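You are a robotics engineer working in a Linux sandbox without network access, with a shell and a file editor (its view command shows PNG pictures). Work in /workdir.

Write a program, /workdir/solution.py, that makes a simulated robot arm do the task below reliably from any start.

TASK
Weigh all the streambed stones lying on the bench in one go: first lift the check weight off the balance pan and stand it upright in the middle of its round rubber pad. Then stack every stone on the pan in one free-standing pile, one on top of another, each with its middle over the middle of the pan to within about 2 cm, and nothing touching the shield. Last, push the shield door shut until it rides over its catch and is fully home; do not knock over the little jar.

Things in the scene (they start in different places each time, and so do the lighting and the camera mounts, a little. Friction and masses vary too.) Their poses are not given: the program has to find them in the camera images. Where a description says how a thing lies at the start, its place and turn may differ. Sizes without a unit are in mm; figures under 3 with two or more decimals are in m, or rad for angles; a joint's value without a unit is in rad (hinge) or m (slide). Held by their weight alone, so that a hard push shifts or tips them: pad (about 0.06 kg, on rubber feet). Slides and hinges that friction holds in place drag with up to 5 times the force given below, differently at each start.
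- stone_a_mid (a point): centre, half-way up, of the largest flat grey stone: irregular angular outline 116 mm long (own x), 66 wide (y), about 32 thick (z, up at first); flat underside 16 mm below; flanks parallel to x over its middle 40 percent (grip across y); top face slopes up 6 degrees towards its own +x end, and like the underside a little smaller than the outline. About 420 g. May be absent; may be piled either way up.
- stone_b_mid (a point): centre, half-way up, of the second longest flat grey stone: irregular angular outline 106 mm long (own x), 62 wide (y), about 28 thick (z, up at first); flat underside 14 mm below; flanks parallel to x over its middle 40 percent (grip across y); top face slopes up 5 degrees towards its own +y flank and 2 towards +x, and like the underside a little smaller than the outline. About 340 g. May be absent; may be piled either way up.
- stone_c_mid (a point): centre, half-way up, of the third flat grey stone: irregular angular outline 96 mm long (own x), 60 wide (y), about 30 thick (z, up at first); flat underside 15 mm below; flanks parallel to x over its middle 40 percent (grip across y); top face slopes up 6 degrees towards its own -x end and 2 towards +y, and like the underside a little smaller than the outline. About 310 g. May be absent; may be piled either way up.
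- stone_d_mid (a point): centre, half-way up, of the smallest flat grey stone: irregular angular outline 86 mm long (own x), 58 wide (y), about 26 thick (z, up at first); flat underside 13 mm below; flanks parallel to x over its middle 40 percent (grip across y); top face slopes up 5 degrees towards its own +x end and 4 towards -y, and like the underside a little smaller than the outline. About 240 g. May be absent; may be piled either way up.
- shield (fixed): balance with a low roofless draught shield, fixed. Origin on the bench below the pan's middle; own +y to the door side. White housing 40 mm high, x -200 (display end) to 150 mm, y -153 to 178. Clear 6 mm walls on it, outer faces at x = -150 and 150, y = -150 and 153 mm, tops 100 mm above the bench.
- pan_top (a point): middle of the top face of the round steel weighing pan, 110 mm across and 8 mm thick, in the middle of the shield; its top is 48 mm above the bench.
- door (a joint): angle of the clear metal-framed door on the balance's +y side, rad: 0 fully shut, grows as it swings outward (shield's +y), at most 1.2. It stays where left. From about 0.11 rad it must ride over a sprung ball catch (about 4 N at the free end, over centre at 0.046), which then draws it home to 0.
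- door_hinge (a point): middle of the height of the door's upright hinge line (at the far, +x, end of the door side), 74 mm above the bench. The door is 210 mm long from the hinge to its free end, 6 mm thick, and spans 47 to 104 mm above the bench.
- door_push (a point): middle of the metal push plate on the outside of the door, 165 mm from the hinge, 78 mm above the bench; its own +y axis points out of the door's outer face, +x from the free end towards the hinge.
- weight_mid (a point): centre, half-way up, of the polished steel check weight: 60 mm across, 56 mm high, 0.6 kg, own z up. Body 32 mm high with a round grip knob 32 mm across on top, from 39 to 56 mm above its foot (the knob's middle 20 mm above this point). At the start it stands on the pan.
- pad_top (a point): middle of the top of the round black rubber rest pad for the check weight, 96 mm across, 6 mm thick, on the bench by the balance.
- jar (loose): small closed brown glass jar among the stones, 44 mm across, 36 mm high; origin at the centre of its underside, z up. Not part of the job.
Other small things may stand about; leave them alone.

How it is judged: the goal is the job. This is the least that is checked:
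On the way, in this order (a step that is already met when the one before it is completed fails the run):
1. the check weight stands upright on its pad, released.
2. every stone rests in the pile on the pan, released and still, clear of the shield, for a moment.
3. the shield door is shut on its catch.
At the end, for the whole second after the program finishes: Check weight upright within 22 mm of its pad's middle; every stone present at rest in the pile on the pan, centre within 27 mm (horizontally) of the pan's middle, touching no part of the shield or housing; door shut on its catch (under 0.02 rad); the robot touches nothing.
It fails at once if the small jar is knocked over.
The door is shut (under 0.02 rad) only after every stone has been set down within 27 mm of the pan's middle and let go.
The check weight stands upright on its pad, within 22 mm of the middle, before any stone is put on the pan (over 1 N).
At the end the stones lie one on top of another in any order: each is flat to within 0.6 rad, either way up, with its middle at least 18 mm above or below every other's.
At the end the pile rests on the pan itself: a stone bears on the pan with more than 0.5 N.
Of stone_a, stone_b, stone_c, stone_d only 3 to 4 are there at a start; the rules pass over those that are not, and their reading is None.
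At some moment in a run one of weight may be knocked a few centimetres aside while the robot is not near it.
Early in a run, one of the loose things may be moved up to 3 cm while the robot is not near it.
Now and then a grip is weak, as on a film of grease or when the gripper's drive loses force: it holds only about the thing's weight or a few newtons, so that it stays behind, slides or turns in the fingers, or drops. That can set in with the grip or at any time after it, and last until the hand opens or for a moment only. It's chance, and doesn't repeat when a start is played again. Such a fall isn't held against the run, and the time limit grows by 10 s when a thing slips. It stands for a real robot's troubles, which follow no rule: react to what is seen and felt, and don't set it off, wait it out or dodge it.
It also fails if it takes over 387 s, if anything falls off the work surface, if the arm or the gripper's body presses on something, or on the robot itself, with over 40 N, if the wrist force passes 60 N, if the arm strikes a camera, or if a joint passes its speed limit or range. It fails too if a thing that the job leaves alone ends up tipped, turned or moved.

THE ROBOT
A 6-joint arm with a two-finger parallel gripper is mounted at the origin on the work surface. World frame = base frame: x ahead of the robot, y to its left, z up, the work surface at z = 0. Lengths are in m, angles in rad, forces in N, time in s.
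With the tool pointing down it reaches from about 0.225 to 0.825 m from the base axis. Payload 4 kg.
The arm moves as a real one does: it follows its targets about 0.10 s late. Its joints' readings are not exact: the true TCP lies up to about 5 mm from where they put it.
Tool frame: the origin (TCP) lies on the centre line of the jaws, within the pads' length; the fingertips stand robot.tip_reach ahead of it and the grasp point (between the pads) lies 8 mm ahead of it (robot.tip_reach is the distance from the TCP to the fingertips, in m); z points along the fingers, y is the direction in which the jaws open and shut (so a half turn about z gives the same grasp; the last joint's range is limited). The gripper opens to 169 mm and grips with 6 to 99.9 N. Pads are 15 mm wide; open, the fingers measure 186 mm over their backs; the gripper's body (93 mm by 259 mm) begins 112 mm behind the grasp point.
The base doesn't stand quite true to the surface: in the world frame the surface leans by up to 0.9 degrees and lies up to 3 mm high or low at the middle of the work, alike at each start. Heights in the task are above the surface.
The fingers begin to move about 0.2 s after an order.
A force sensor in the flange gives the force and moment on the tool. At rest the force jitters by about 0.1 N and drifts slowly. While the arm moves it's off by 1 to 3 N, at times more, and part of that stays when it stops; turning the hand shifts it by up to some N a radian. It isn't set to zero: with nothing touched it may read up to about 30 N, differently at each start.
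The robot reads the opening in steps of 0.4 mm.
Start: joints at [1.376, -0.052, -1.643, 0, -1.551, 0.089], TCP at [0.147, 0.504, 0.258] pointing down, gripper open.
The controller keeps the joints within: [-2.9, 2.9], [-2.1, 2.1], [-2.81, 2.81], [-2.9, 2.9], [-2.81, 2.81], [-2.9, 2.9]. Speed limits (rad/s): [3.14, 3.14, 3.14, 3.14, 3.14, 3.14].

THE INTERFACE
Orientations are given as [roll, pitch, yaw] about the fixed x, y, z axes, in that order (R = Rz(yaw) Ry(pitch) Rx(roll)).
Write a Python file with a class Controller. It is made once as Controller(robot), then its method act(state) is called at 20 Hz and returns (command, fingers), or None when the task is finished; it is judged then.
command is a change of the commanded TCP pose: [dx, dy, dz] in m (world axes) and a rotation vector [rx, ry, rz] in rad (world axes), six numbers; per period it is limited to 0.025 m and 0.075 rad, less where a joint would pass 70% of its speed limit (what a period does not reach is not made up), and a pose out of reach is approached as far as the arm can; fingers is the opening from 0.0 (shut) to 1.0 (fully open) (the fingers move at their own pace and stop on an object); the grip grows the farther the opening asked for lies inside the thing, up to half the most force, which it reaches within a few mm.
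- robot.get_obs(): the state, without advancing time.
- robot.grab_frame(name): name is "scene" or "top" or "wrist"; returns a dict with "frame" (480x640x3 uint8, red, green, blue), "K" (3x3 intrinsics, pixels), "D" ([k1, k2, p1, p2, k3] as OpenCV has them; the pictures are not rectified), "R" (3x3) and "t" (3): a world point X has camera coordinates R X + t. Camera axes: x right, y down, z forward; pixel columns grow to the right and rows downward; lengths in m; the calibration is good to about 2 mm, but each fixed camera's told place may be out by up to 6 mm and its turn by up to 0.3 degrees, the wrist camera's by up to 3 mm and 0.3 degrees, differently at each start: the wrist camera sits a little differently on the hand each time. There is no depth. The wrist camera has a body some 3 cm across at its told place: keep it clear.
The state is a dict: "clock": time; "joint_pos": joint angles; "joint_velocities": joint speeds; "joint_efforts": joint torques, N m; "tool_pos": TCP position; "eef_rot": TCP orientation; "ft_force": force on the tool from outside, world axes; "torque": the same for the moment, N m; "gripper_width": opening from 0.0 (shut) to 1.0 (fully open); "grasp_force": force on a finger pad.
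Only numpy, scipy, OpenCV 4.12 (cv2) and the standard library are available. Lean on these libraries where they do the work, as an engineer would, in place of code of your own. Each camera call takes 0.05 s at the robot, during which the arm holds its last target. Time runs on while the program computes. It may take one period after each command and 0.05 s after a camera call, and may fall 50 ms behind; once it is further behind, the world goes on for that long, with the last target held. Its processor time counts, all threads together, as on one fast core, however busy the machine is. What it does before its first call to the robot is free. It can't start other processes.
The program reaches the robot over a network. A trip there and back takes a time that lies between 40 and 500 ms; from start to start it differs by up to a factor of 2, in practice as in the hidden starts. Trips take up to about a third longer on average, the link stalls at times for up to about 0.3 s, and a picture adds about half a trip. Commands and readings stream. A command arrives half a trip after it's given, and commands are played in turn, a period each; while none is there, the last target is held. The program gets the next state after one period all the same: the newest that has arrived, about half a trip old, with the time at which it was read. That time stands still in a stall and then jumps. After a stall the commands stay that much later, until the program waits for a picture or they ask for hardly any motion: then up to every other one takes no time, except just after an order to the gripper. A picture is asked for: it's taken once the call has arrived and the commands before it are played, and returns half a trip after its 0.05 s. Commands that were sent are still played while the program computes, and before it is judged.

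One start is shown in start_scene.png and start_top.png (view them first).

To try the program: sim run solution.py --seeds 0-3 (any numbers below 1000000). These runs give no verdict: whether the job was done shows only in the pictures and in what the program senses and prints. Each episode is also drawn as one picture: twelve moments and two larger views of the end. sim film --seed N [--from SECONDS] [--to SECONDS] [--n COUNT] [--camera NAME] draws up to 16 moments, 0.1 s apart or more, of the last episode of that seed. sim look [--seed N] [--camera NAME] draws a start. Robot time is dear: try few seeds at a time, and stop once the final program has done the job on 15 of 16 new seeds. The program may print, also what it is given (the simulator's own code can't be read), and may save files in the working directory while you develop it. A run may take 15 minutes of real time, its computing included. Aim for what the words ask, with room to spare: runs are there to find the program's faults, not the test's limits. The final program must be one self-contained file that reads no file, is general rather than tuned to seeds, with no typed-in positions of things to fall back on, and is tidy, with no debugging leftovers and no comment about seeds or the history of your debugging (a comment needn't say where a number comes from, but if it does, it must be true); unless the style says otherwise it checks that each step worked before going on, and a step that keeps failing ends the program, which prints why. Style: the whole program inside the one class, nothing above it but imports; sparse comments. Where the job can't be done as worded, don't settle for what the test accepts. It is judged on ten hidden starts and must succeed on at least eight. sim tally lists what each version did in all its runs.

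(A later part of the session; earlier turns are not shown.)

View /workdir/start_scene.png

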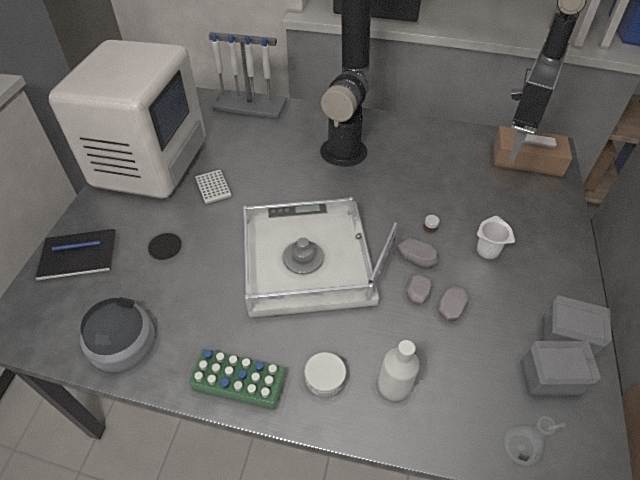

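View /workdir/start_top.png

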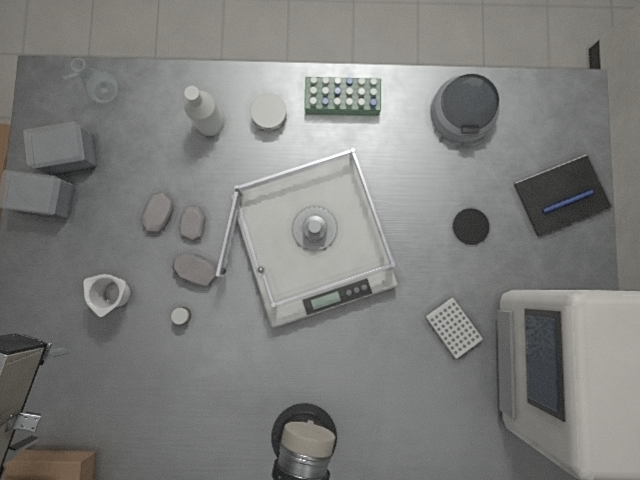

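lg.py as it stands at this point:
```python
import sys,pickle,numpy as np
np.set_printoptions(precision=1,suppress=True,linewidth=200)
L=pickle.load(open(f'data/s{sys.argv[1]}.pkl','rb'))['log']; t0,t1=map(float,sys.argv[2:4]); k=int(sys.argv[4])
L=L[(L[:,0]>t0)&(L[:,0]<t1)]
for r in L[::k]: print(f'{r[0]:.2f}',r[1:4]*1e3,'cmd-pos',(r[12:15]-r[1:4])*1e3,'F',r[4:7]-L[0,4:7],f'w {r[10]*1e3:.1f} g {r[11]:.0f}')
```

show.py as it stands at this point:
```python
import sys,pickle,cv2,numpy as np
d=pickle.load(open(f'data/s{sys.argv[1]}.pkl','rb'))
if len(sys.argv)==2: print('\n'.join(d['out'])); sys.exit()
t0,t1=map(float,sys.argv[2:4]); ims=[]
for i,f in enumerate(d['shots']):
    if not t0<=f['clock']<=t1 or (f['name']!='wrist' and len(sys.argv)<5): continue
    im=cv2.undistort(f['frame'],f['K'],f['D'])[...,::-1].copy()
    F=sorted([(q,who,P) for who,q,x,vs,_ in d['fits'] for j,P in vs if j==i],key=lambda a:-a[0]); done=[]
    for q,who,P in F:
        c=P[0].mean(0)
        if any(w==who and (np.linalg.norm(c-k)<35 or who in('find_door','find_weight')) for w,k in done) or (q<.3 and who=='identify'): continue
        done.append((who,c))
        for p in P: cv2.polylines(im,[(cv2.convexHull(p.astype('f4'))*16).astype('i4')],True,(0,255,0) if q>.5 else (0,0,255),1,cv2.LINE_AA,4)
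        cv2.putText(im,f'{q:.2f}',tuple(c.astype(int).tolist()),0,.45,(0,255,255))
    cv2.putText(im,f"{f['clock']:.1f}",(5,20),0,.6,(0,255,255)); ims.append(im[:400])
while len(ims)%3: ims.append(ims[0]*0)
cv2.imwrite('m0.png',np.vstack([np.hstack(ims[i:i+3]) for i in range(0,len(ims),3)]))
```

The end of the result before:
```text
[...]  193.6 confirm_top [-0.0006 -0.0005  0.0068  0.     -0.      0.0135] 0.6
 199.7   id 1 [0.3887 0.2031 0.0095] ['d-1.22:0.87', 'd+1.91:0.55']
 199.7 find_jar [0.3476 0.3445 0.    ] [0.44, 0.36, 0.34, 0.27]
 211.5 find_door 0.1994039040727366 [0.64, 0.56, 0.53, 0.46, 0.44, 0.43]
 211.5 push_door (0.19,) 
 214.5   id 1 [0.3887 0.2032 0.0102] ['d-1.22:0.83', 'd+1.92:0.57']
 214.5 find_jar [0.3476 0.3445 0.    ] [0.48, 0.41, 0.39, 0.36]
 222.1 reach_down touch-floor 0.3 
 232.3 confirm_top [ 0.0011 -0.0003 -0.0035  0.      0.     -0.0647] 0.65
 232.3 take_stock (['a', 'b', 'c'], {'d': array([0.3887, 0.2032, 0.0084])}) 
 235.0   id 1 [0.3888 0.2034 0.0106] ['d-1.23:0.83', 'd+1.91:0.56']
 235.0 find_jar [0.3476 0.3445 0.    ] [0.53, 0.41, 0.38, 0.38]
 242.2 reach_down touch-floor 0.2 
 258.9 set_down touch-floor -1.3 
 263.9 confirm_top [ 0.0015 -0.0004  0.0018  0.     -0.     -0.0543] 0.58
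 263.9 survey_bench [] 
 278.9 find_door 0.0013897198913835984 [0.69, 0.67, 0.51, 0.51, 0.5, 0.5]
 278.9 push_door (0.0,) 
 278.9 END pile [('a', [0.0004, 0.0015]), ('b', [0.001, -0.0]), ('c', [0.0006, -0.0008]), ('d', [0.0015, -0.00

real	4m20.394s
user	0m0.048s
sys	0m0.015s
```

```bash
cd /workdir; python3 lg.py 30 22 25 3; echo; python3 lg.py 30 222.5 226 4; echo; python3 lg.py 12 67.5 70.5 3; echo;  python3 lg.py 12 138 141 5; echo; python3 lg.py 18 203 219 10; python3 show.py 30 15 86; cp m0.png m1.png; python3 show.py 18 72 73; python3 -c "
import cv2,numpy as np
cv2.imwrite('m0.png',np.vstack([cv2.imread(f'm{i}.png') for i in (1,0)]))"
```

View /workdir/m0.png

```text
22.02 [ 438.8 -114.8   64.5] cmd-pos [-0.2  0.   2.9] F [0. 0. 0.] w 73.9 g 4
22.16 [ 438.7 -114.8   64.6] cmd-pos [-0.2  0.1  3.9] F [ 0.6 -0.  -2. ] w 73.9 g 3
22.32 [ 437.2 -114.7   65.2] cmd-pos [ 1.4 -0.1  3.3] F [-0.7 -0.  -8.7] w 73.9 g 0
22.47 [ 437.1 -114.8   66.4] cmd-pos [1.5 0.  2. ] F [-0.3 -1.2 -9. ] w 73.9 g 0
22.61 [ 437.9 -114.9   67.6] cmd-pos [0.7 0.2 0.9] F [-0.2 -1.3 -9.4] w 73.9 g 0
22.74 [ 438.3 -115.    68.2] cmd-pos [0.3 0.2 0.3] F [-0.5 -0.8 -9.2] w 73.9 g 0
22.91 [ 438.4 -115.    68.5] cmd-pos [ 0.1  0.3 -0. ] F [-0.4 -0.8 -9. ] w 73.9 g 0
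23.05 [ 438.5 -114.9   68.6] cmd-pos [ 0.   0.2 -0.1] F [-0.1 -0.6 -8.8] w 73.6 g 0
23.22 [ 438.5 -114.8   68.6] cmd-pos [ 0.   0.1 -0.1] F [-0.5 -0.6 -9. ] w 59.2 g 50
23.37 [ 438.6 -114.8   68.6] cmd-pos [ 0.   0.1 -0.1] F [-0.2 -0.5 -8.6] w 59.2 g 48
23.52 [ 438.5 -114.8   68.6] cmd-pos [0.  0.1 4.3] F [-0.3 -0.5 -8.8] w 59.2 g 47
23.66 [ 438.3 -114.8   68.7] cmd-pos [ 0.2  0.  15.6] F [  0.   -1.2 -12.7] w 59.2 g 47
23.82 [ 437.6 -114.4   74.6] cmd-pos [ 1.  -0.3 25.3] F [ -0.5  -0.9 -14.5] w 58.8 g 47
23.97 [ 438.2 -114.5   87.7] cmd-pos [ 0.4 -0.2 29.3] F [ -0.7  -0.5 -14.5] w 58.1 g 47
24.11 [ 439.9 -114.6  104.6] cmd-pos [-1.4 -0.1 23.7] F [  0.5  -0.4 -14.5] w 30.9 g 47
24.27 [ 436.1 -114.5  121.2] cmd-pos [ 2.5 -0.3 14.4] F [-3.3 -1.3 -8.9] w 12.2 g 0
24.42 [ 439.9 -113.8  130.7] cmd-pos [-1.3 -0.9 14.5] F [-0.2 -0.3 -9.1] w 0.4 g 0
24.57 [ 439.1 -113.8  138.3] cmd-pos [-0.5 -0.9 11.7] F [-0.2  0.4 -9.6] w 0.4 g 0
24.71 [ 438.9 -114.5  146.5] cmd-pos [-0.3 -0.3  9.4] F [ 0.  -0.7 -8.7] w 0.4 g 0
24.87 [ 438.5 -115.2  150.9] cmd-pos [ 0.1  0.5 19.8] F [  0.7  -0.4 -10. ] w 0.4 g 0

222.52 [388.6 203.1  14.6] cmd-pos [0.1 0.  3.7] F [0. 0. 0.] w 82.2 g 0
222.71 [387.1 202.1  16. ] cmd-pos [1.6 1.  2.3] F [-0.4 -0.9  0.8] w 82.2 g 0
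222.92 [388.  202.8  17.6] cmd-pos [0.6 0.4 0.8] F [-0.6 -0.4  1.2] w 82.2 g 0
223.12 [388.5 203.1  18.2] cmd-pos [0.2 0.1 0.1] F [-0.7 -0.7  0.7] w 82.2 g 0
223.32 [388.6 203.1  18.4] cmd-pos [ 0.1  0.  -0.1] F [-0.7 -1.   0.9] w 82.2 g 0
223.51 [388.5 203.1  18.5] cmd-pos [ 0.1  0.  -0.1] F [-1.3 -1.2  0.6] w 57.4 g 50
223.72 [388.5 203.1  18.5] cmd-pos [ 0.1  0.1 -0.1] F [-1. -1.  1.] w 57.8 g 14
223.93 [388.5 203.1  18.5] cmd-pos [ 0.1  0.  -0.1] F [-1.2 -1.   0.9] w 57.8 g 10
224.12 [388.5 203.1  18.5] cmd-pos [ 0.1  0.  -0.1] F [-1.3 -1.1  1.1] w 57.8 g 10
224.32 [388.5 203.1  18.5] cmd-pos [ 0.1  0.  -0.1] F [-1.  -1.2  0.7] w 57.8 g 10
224.53 [388.5 203.1  18.5] cmd-pos [ 0.1  0.  -0.1] F [-1.3 -1.   0.8] w 57.8 g 10
224.72 [388.5 203.1  18.5] cmd-pos [ 0.1  0.  -0.1] F [-1.2 -0.8  1.1] w 57.8 g 10
224.92 [388.5 203.1  18.5] cmd-pos [ 0.1  0.  -0.1] F [-1.4 -1.1  0.9] w 57.8 g 10
225.12 [388.6 203.1  18.5] cmd-pos [ 0.1  0.  -0.1] F [-1. -1.  1.] w 57.8 g 10
225.32 [388.5 203.1  18.5] cmd-pos [ 0.1  0.  -0.1] F [-1.3 -1.1  1. ] w 57.8 g 10
225.53 [388.5 203.1  18.4] cmd-pos [ 0.1  0.1 -0.1] F [-1.3 -1.2  1. ] w 57.8 g 10
225.72 [388.5 203.1  18.5] cmd-pos [ 0.1  0.  -0.1] F [-1.2 -1.3  1. ] w 57.8 g 10
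225.93 [388.5 203.1  18.5] cmd-pos [ 0.1  0.1 -0.1] F [-1.1 -1.   1. ] w 68.2 g 0

67.51 [ 573.3 -361.7   61.1] cmd-pos [-1.2  0.2 -2.5] F [0. 0. 0.] w 45.9 g 0
67.65 [ 573.3 -361.7   60.2] cmd-pos [-1.2  0.2 -2.6] F [ 0.1  0.9 -0.2] w 45.9 g 0
67.81 [ 573.2 -361.7   59.2] cmd-pos [-1.2  0.2 -1.8] F [ 0.5  0.9 -0.7] w 45.9 g 0
67.95 [ 573.2 -361.6   58.4] cmd-pos [-1.2  0.2  1. ] F [-0.   0.4 -0.8] w 45.9 g 0
68.10 [ 573.2 -361.6   58.3] cmd-pos [-1.2  0.2  3.1] F [ 0.7  0.4 -0.4] w 45.9 g 0
68.26 [ 572.5 -361.2   58.3] cmd-pos [-0.5 -0.3  3.2] F [ 0.1  0.3 -0.3] w 45.9 g 0
68.40 [ 571.8 -360.7   58.8] cmd-pos [ 0.3 -0.7  2.7] F [-0.3  0.2 -1. ] w 45.9 g 0
68.54 [ 572.5 -361.1   60.4] cmd-pos [-0.5 -0.4  1.1] F [ 0.  -0.  -0.4] w 45.9 g 0
68.71 [ 573.  -361.4   61.6] cmd-pos [-1.  -0.1 -0.2] F [ 0.2  0.1 -0.9] w 45.9 g 0
68.78 [ 573.1 -361.5   61.9] cmd-pos [-1.1 -0.  -0.5] F [-0.  -0.1 -0.6] w 45.9 g 0
69.00 [ 573.3 -361.5   62.2] cmd-pos [-1.2  0.1 -0.8] F [-0.1 -0.  -1. ] w 45.6 g 0
69.15 [ 573.3 -361.7   62.3] cmd-pos [-1.3  0.2 -0.9] F [ 0.7 -0.6 -2.3] w 30.9 g 50
69.31 [ 573.3 -361.7   62.3] cmd-pos [-1.2  0.2 -0.9] F [ 0.5 -0.4 -1.6] w 30.9 g 33
69.46 [ 573.3 -361.7   62.3] cmd-pos [-1.2  0.2  3.3] F [ 0.6 -0.1 -1.7] w 31.2 g 25
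69.60 [ 573.2 -361.7   62.6] cmd-pos [-1.2  0.2 10.7] F [ 1.1 -0.7 -3.4] w 31.2 g 25
69.73 [ 572.5 -361.7   66.8] cmd-pos [-0.4  0.2 10.7] F [ 0.4  0.3 -3.4] w 31.2 g 25
69.89 [ 572.6 -361.7   75. ] cmd-pos [-0.1 -6.1  2.5] F [ 0.1  0.2 -2.6] w 30.1 g 25
70.05 [ 574.6 -362.8   81.9] cmd-pos [ -1.5 -13.7  -4.4] F [-0.2  1.3 -0.4] w 2.5 g 0
70.20 [ 573.9 -365.1   80.8] cmd-pos [ -0.9 -11.4   1.1] F [ 0.2  2.1 -0.7] w 0.4 g 0
70.33 [ 574.4 -372.9   79.6] cmd-pos [-1.4 -3.6 13.5] F [0.5 0.3 1.2] w 0.4 g 1

138.02 [426.3 221.7  16.2] cmd-pos [1.5 1.1 1. ] F [0. 0. 0.] w 86.1 g 0
138.28 [427.4 222.4  17.9] cmd-pos [ 0.4  0.3 -0.6] F [ 0.  -0.5 -0.4] w 86.1 g 0
138.52 [427.6 222.6  18.3] cmd-pos [ 0.2  0.2 -1. ] F [-0.3 -0.5  0.2] w 86.1 g 0
138.78 [427.7 222.6  18.4] cmd-pos [ 0.1  0.1 -1.1] F [-0.1 -0.4 -0.8] w 61.7 g 50
139.02 [427.7 222.6  18.4] cmd-pos [ 0.1  0.1 -1.1] F [-0.3 -0.3 -0.9] w 61.7 g 12
139.27 [427.7 222.6  18.4] cmd-pos [ 0.1  0.1 -1.1] F [-0.4 -0.1 -0.9] w 61.7 g 12
139.53 [427.7 222.6  18.4] cmd-pos [ 0.1  0.1 -1.1] F [-0.3 -0.3 -0.6] w 61.7 g 12
139.78 [427.7 222.6  18.4] cmd-pos [ 0.1  0.1 -1.1] F [-0.3 -0.4 -0.8] w 61.7 g 12
140.03 [427.7 222.6  18.4] cmd-pos [ 0.1  0.1 -1.1] F [-0.1 -0.3 -0.6] w 61.7 g 12
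140.28 [427.7 222.6  18.4] cmd-pos [ 0.1  0.1 -1.1] F [-0.2 -0.4 -0.6] w 61.7 g 12
140.52 [427.7 222.6  18.4] cmd-pos [ 0.1  0.1 -1.1] F [-0.2 -0.5 -0.3] w 61.7 g 12
140.77 [427.7 222.6  18.4] cmd-pos [ 0.1  0.1 -1.1] F [-0.3  0.1 -0.5] w 61.7 g 12

203.40 [520.9  79.6 151.3] cmd-pos [-0.  -0.  -1.3] F [0. 0. 0.] w 169.0 g 0
203.90 [520.6  80.  151.1] cmd-pos [ 0.1 -0.2 -1.1] F [0.3 0.1 0.3] w 151.4 g 0
204.37 [520.6  80.  151. ] cmd-pos [ 0.1 -0.2 -7.7] F [ 0.3 -0.1  0.3] w 82.2 g 0
204.90 [520.4  80.  132.2] cmd-pos [ 0.3 -0.2 -7.9] F [ 0.5 -0.  -0.6] w 82.2 g 0
205.39 [520.6  80.  125.4] cmd-pos [ 0.2 -0.2 -1.9] F [0.9 0.  0.6] w 82.2 g 0
205.86 [520.7  80.1 123.5] cmd-pos [ 0.1 -0.2 -4.6] F [0.9 0.2 0.8] w 82.2 g 0
206.40 [520.6  80.  118.3] cmd-pos [ 0.2 -0.2 -4.4] F [ 0.4 -0.4 -0.2] w 82.2 g 0
206.89 [520.6  80.  113.9] cmd-pos [ 0.2 -0.2 -4.6] F [ 0.6 -0.9  0.4] w 82.2 g 0
207.40 [520.6  80.  109.4] cmd-pos [ 0.2 -0.2 -4.7] F [ 0.9 -0.3  0.9] w 82.2 g 0
207.89 [520.6  80.  105. ] cmd-pos [ 0.2 -0.2 -4.8] F [0.4 0.3 0.4] w 82.2 g 0
208.40 [520.6  80.  100.4] cmd-pos [ 0.1 -0.2 -4.7] F [ 0.6 -0.5  0.4] w 82.2 g 0
208.90 [520.6  80.   95.6] cmd-pos [ 0.2 -0.2 -4.5] F [0.4 0.1 0.2] w 82.2 g 0
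209.40 [520.6  80.   90.9] cmd-pos [ 0.2 -0.2 -4.6] F [0.6 0.1 0.5] w 82.2 g 0
209.90 [520.6  80.   86.3] cmd-pos [ 0.2 -0.2 -4.6] F [ 0.4 -0.8  0.5] w 82.2 g 0
210.38 [520.6  80.   82.1] cmd-pos [ 0.2 -0.2 -5. ] F [ 0.2 -0.3  0.5] w 82.2 g 0
210.90 [520.6  80.   77.3] cmd-pos [ 0.1 -0.2 -4.6] F [0.3 0.3 0.6] w 82.2 g 0
211.39 [520.6  80.   72.8] cmd-pos [ 0.2 -0.2 -4.8] F [0.5 0.  0.1] w 82.2 g 0
211.89 [520.6  80.   68.2] cmd-pos [ 0.1 -0.2 -4.7] F [0.7 0.  0.4] w 82.2 g 0
212.39 [520.6  80.   63.5] cmd-pos [ 0.1 -0.2 -4.7] F [ 0.8 -0.3  0.6] w 82.2 g 0
212.83 [520.7  80.   60.7] cmd-pos [ 0.1 -0.2 -5.1] F [0.6 0.  0.9] w 82.2 g 0
213.39 [520.6  80.   55.4] cmd-pos [ 0.1 -0.2 -4.6] F [ 0.5 -0.   0.3] w 82.2 g 0
213.89 [520.6  80.   50.5] cmd-pos [ 0.2 -0.2 -4.7] F [0.4 0.4 0.2] w 82.2 g 0
214.39 [520.6  80.   45.8] cmd-pos [ 0.1 -0.2 -4.7] F [ 0.4 -0.5  1.5] w 82.2 g 0
214.90 [520.6  80.   41. ] cmd-pos [ 0.1 -0.2 -4.7] F [1.  0.6 0.6] w 82.2 g 0
215.39 [520.7  80.1  36.4] cmd-pos [ 0.1 -0.3 -4.8] F [0.6 0.8 1.1] w 82.2 g 0
215.89 [520.7  80.2  31.7] cmd-pos [ 0.1 -0.3 -4.4] F [ 1.6 -0.   1.1] w 82.2 g 0
216.39 [520.5  80.6  26.9] cmd-pos [ 0.3 -0.8 -4.4] F [0.7 0.4 1.3] w 82.2 g 0
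216.88 [520.5  80.6  22.4] cmd-pos [ 0.2 -0.8 -3.1] F [1.  0.9 1.8] w 81.8 g 1
217.38 [520.6  80.   20.5] cmd-pos [ 0.1 -0.2 -2.3] F [1.4 0.8 1.9] w 81.8 g 1
217.89 [520.6  80.   18.7] cmd-pos [ 0.1 -0.2 -2.8] F [1.  0.8 1.2] w 81.8 g 1
218.40 [520.6  80.   16.7] cmd-pos [ 0.2 -0.2 -2.9] F [1.3 1.1 1.6] w 81.8 g 1
218.89 [520.7  80.   15.7] cmd-pos [ 0.  -0.2 -0.2] F [0.6 0.9 8.9] w 81.8 g 4
```

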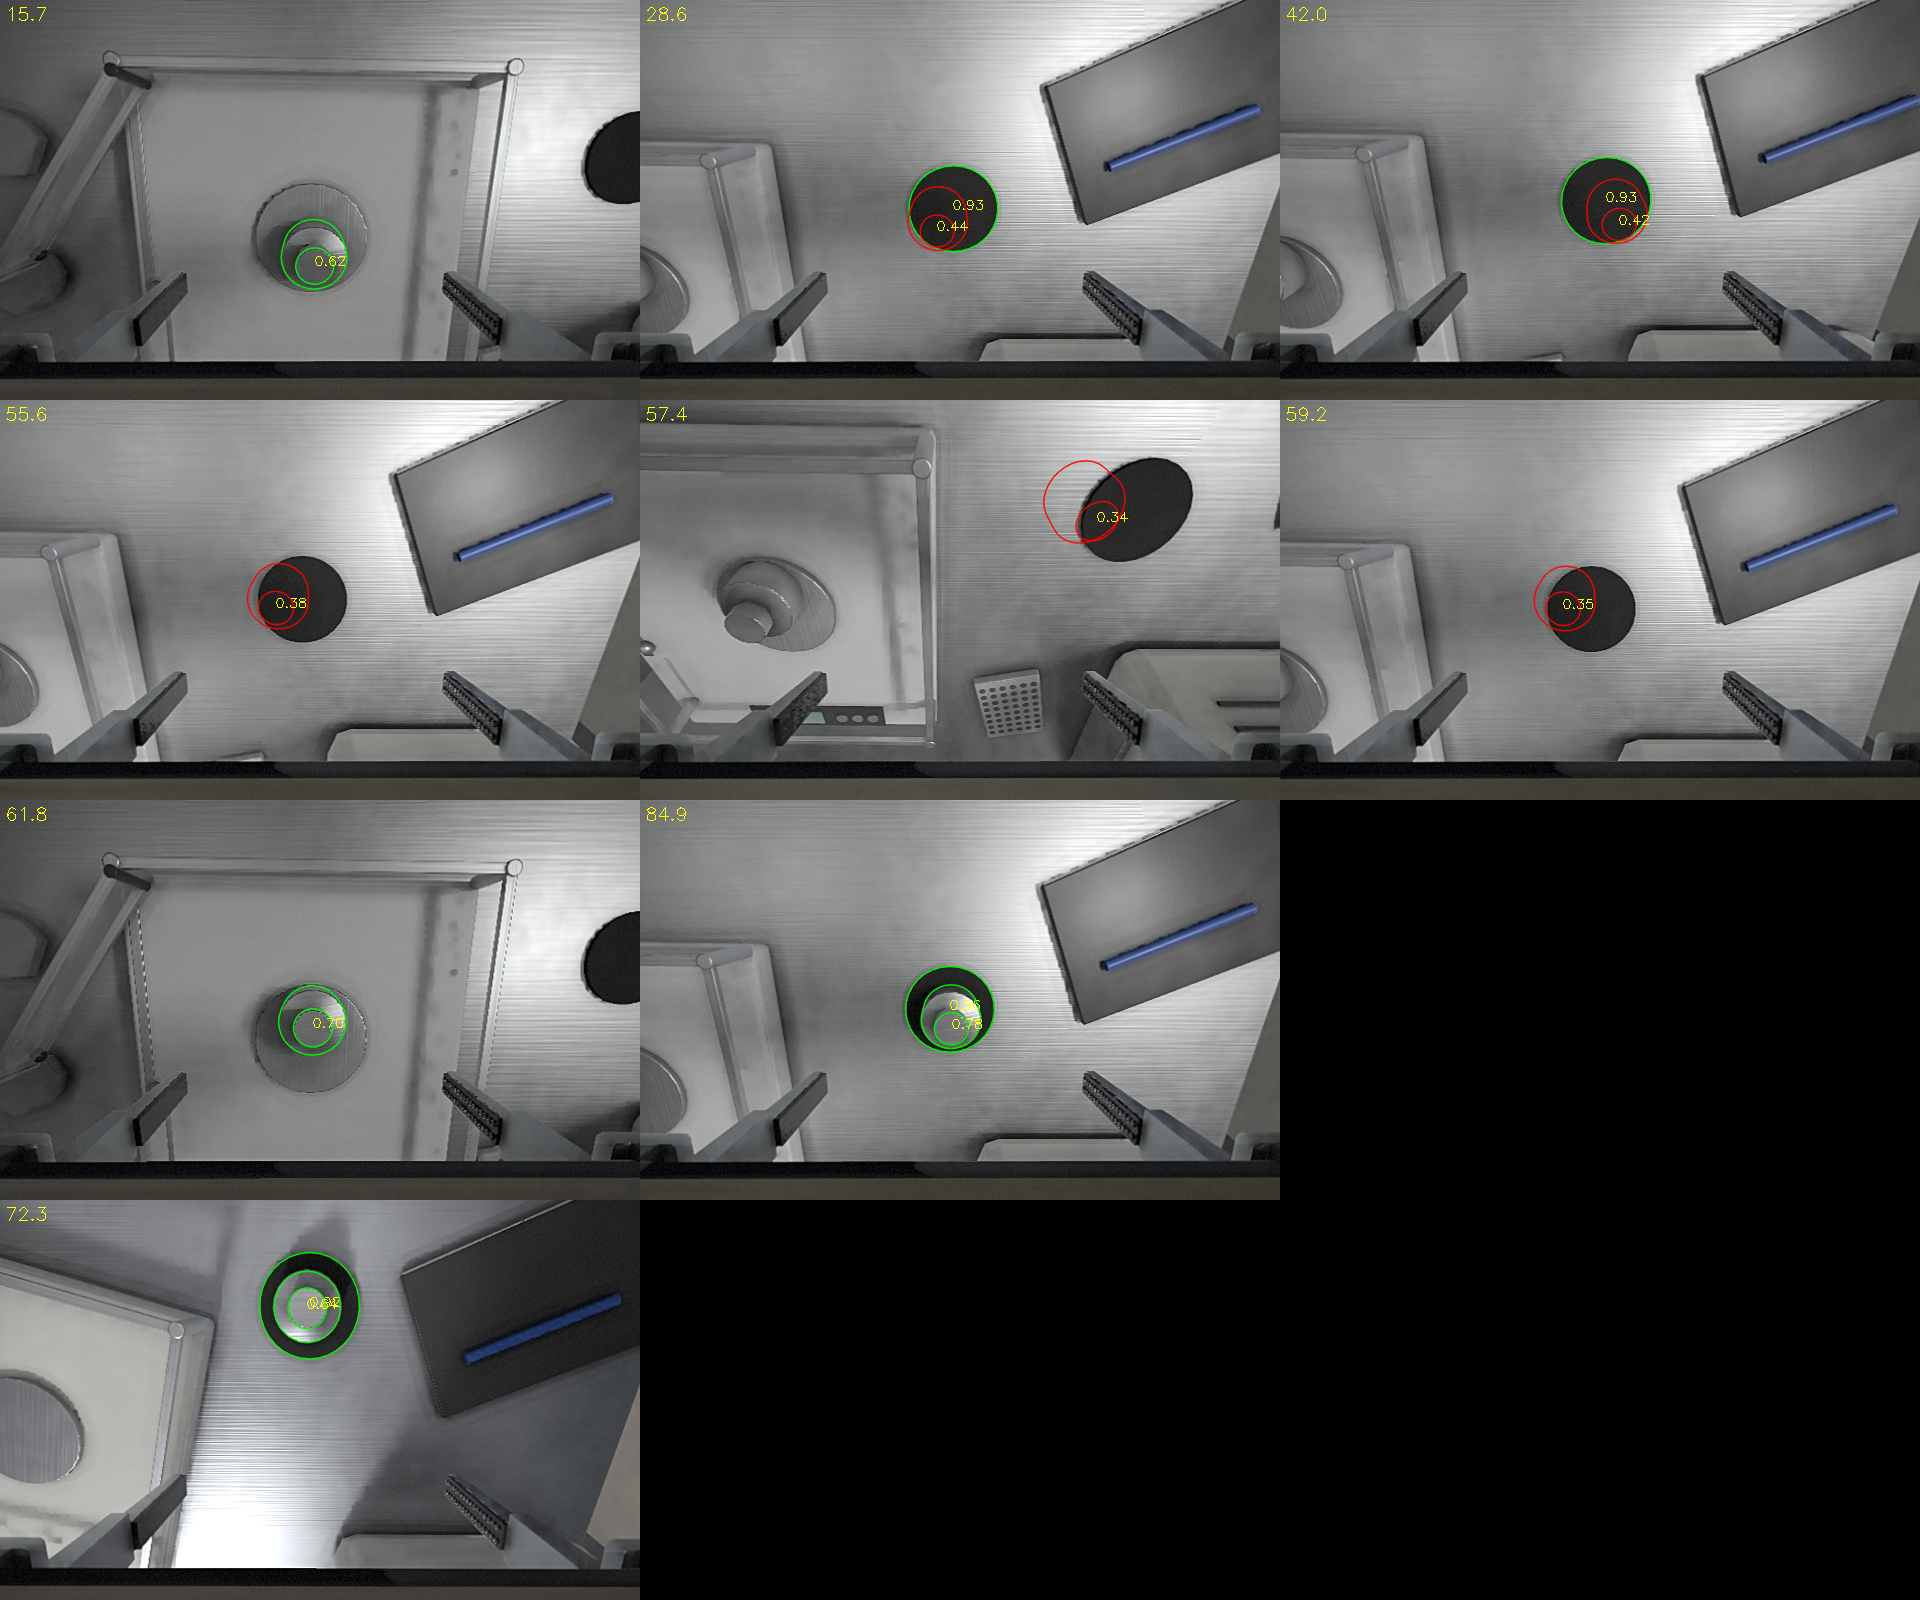

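```bash
cd /workdir; for s in 3 12 18 30; do python3 show.py $s | grep -e ' pick' | tr '\n' ' '; echo; done; sim film --seed 18 --from 213 --to 222 --n 4 --camera wrist;  sim film --seed 18 --from 213 --to 222 --n 4 --camera scene; python3 -c "
import cv2,numpy as np,glob,os
f=sorted(glob.glob('pics/part*'),key=os.path.getmtime)[-2:]
cv2.imwrite('m0.png',np.vstack([cv2.imread(i) for i in f]))"
```

View /workdir/m0.png

```text
  76.2 pick ('a', 0.012, False)   102.7 pick ('b', 0.012, False)   132.6 pick ('c', 0.012, False)   160.5 pick ('d', 0.0109, False)  
 110.6 pick ('a', 0.012, False)   161.0 pick ('b', 0.012, False)   189.8 pick ('c', 0.012, False)   230.4 pick ('d', 0.012, False)  
  91.2 pick ('a', 0.012, False)   125.4 pick ('b', 0.012, False)   163.4 pick ('c', 0.012, False)   223.7 pick ('d', 0.012, False)  
 113.3 pick ('a', 0.012, False)   143.0 pick ('b', 0.012, False)   176.8 pick ('c', 0.012, False)   245.8 pick ('d', 0.012, False)  
picture: /workdir/pics/part_3_18.png
picture: /workdir/pics/part_4_18.png
```

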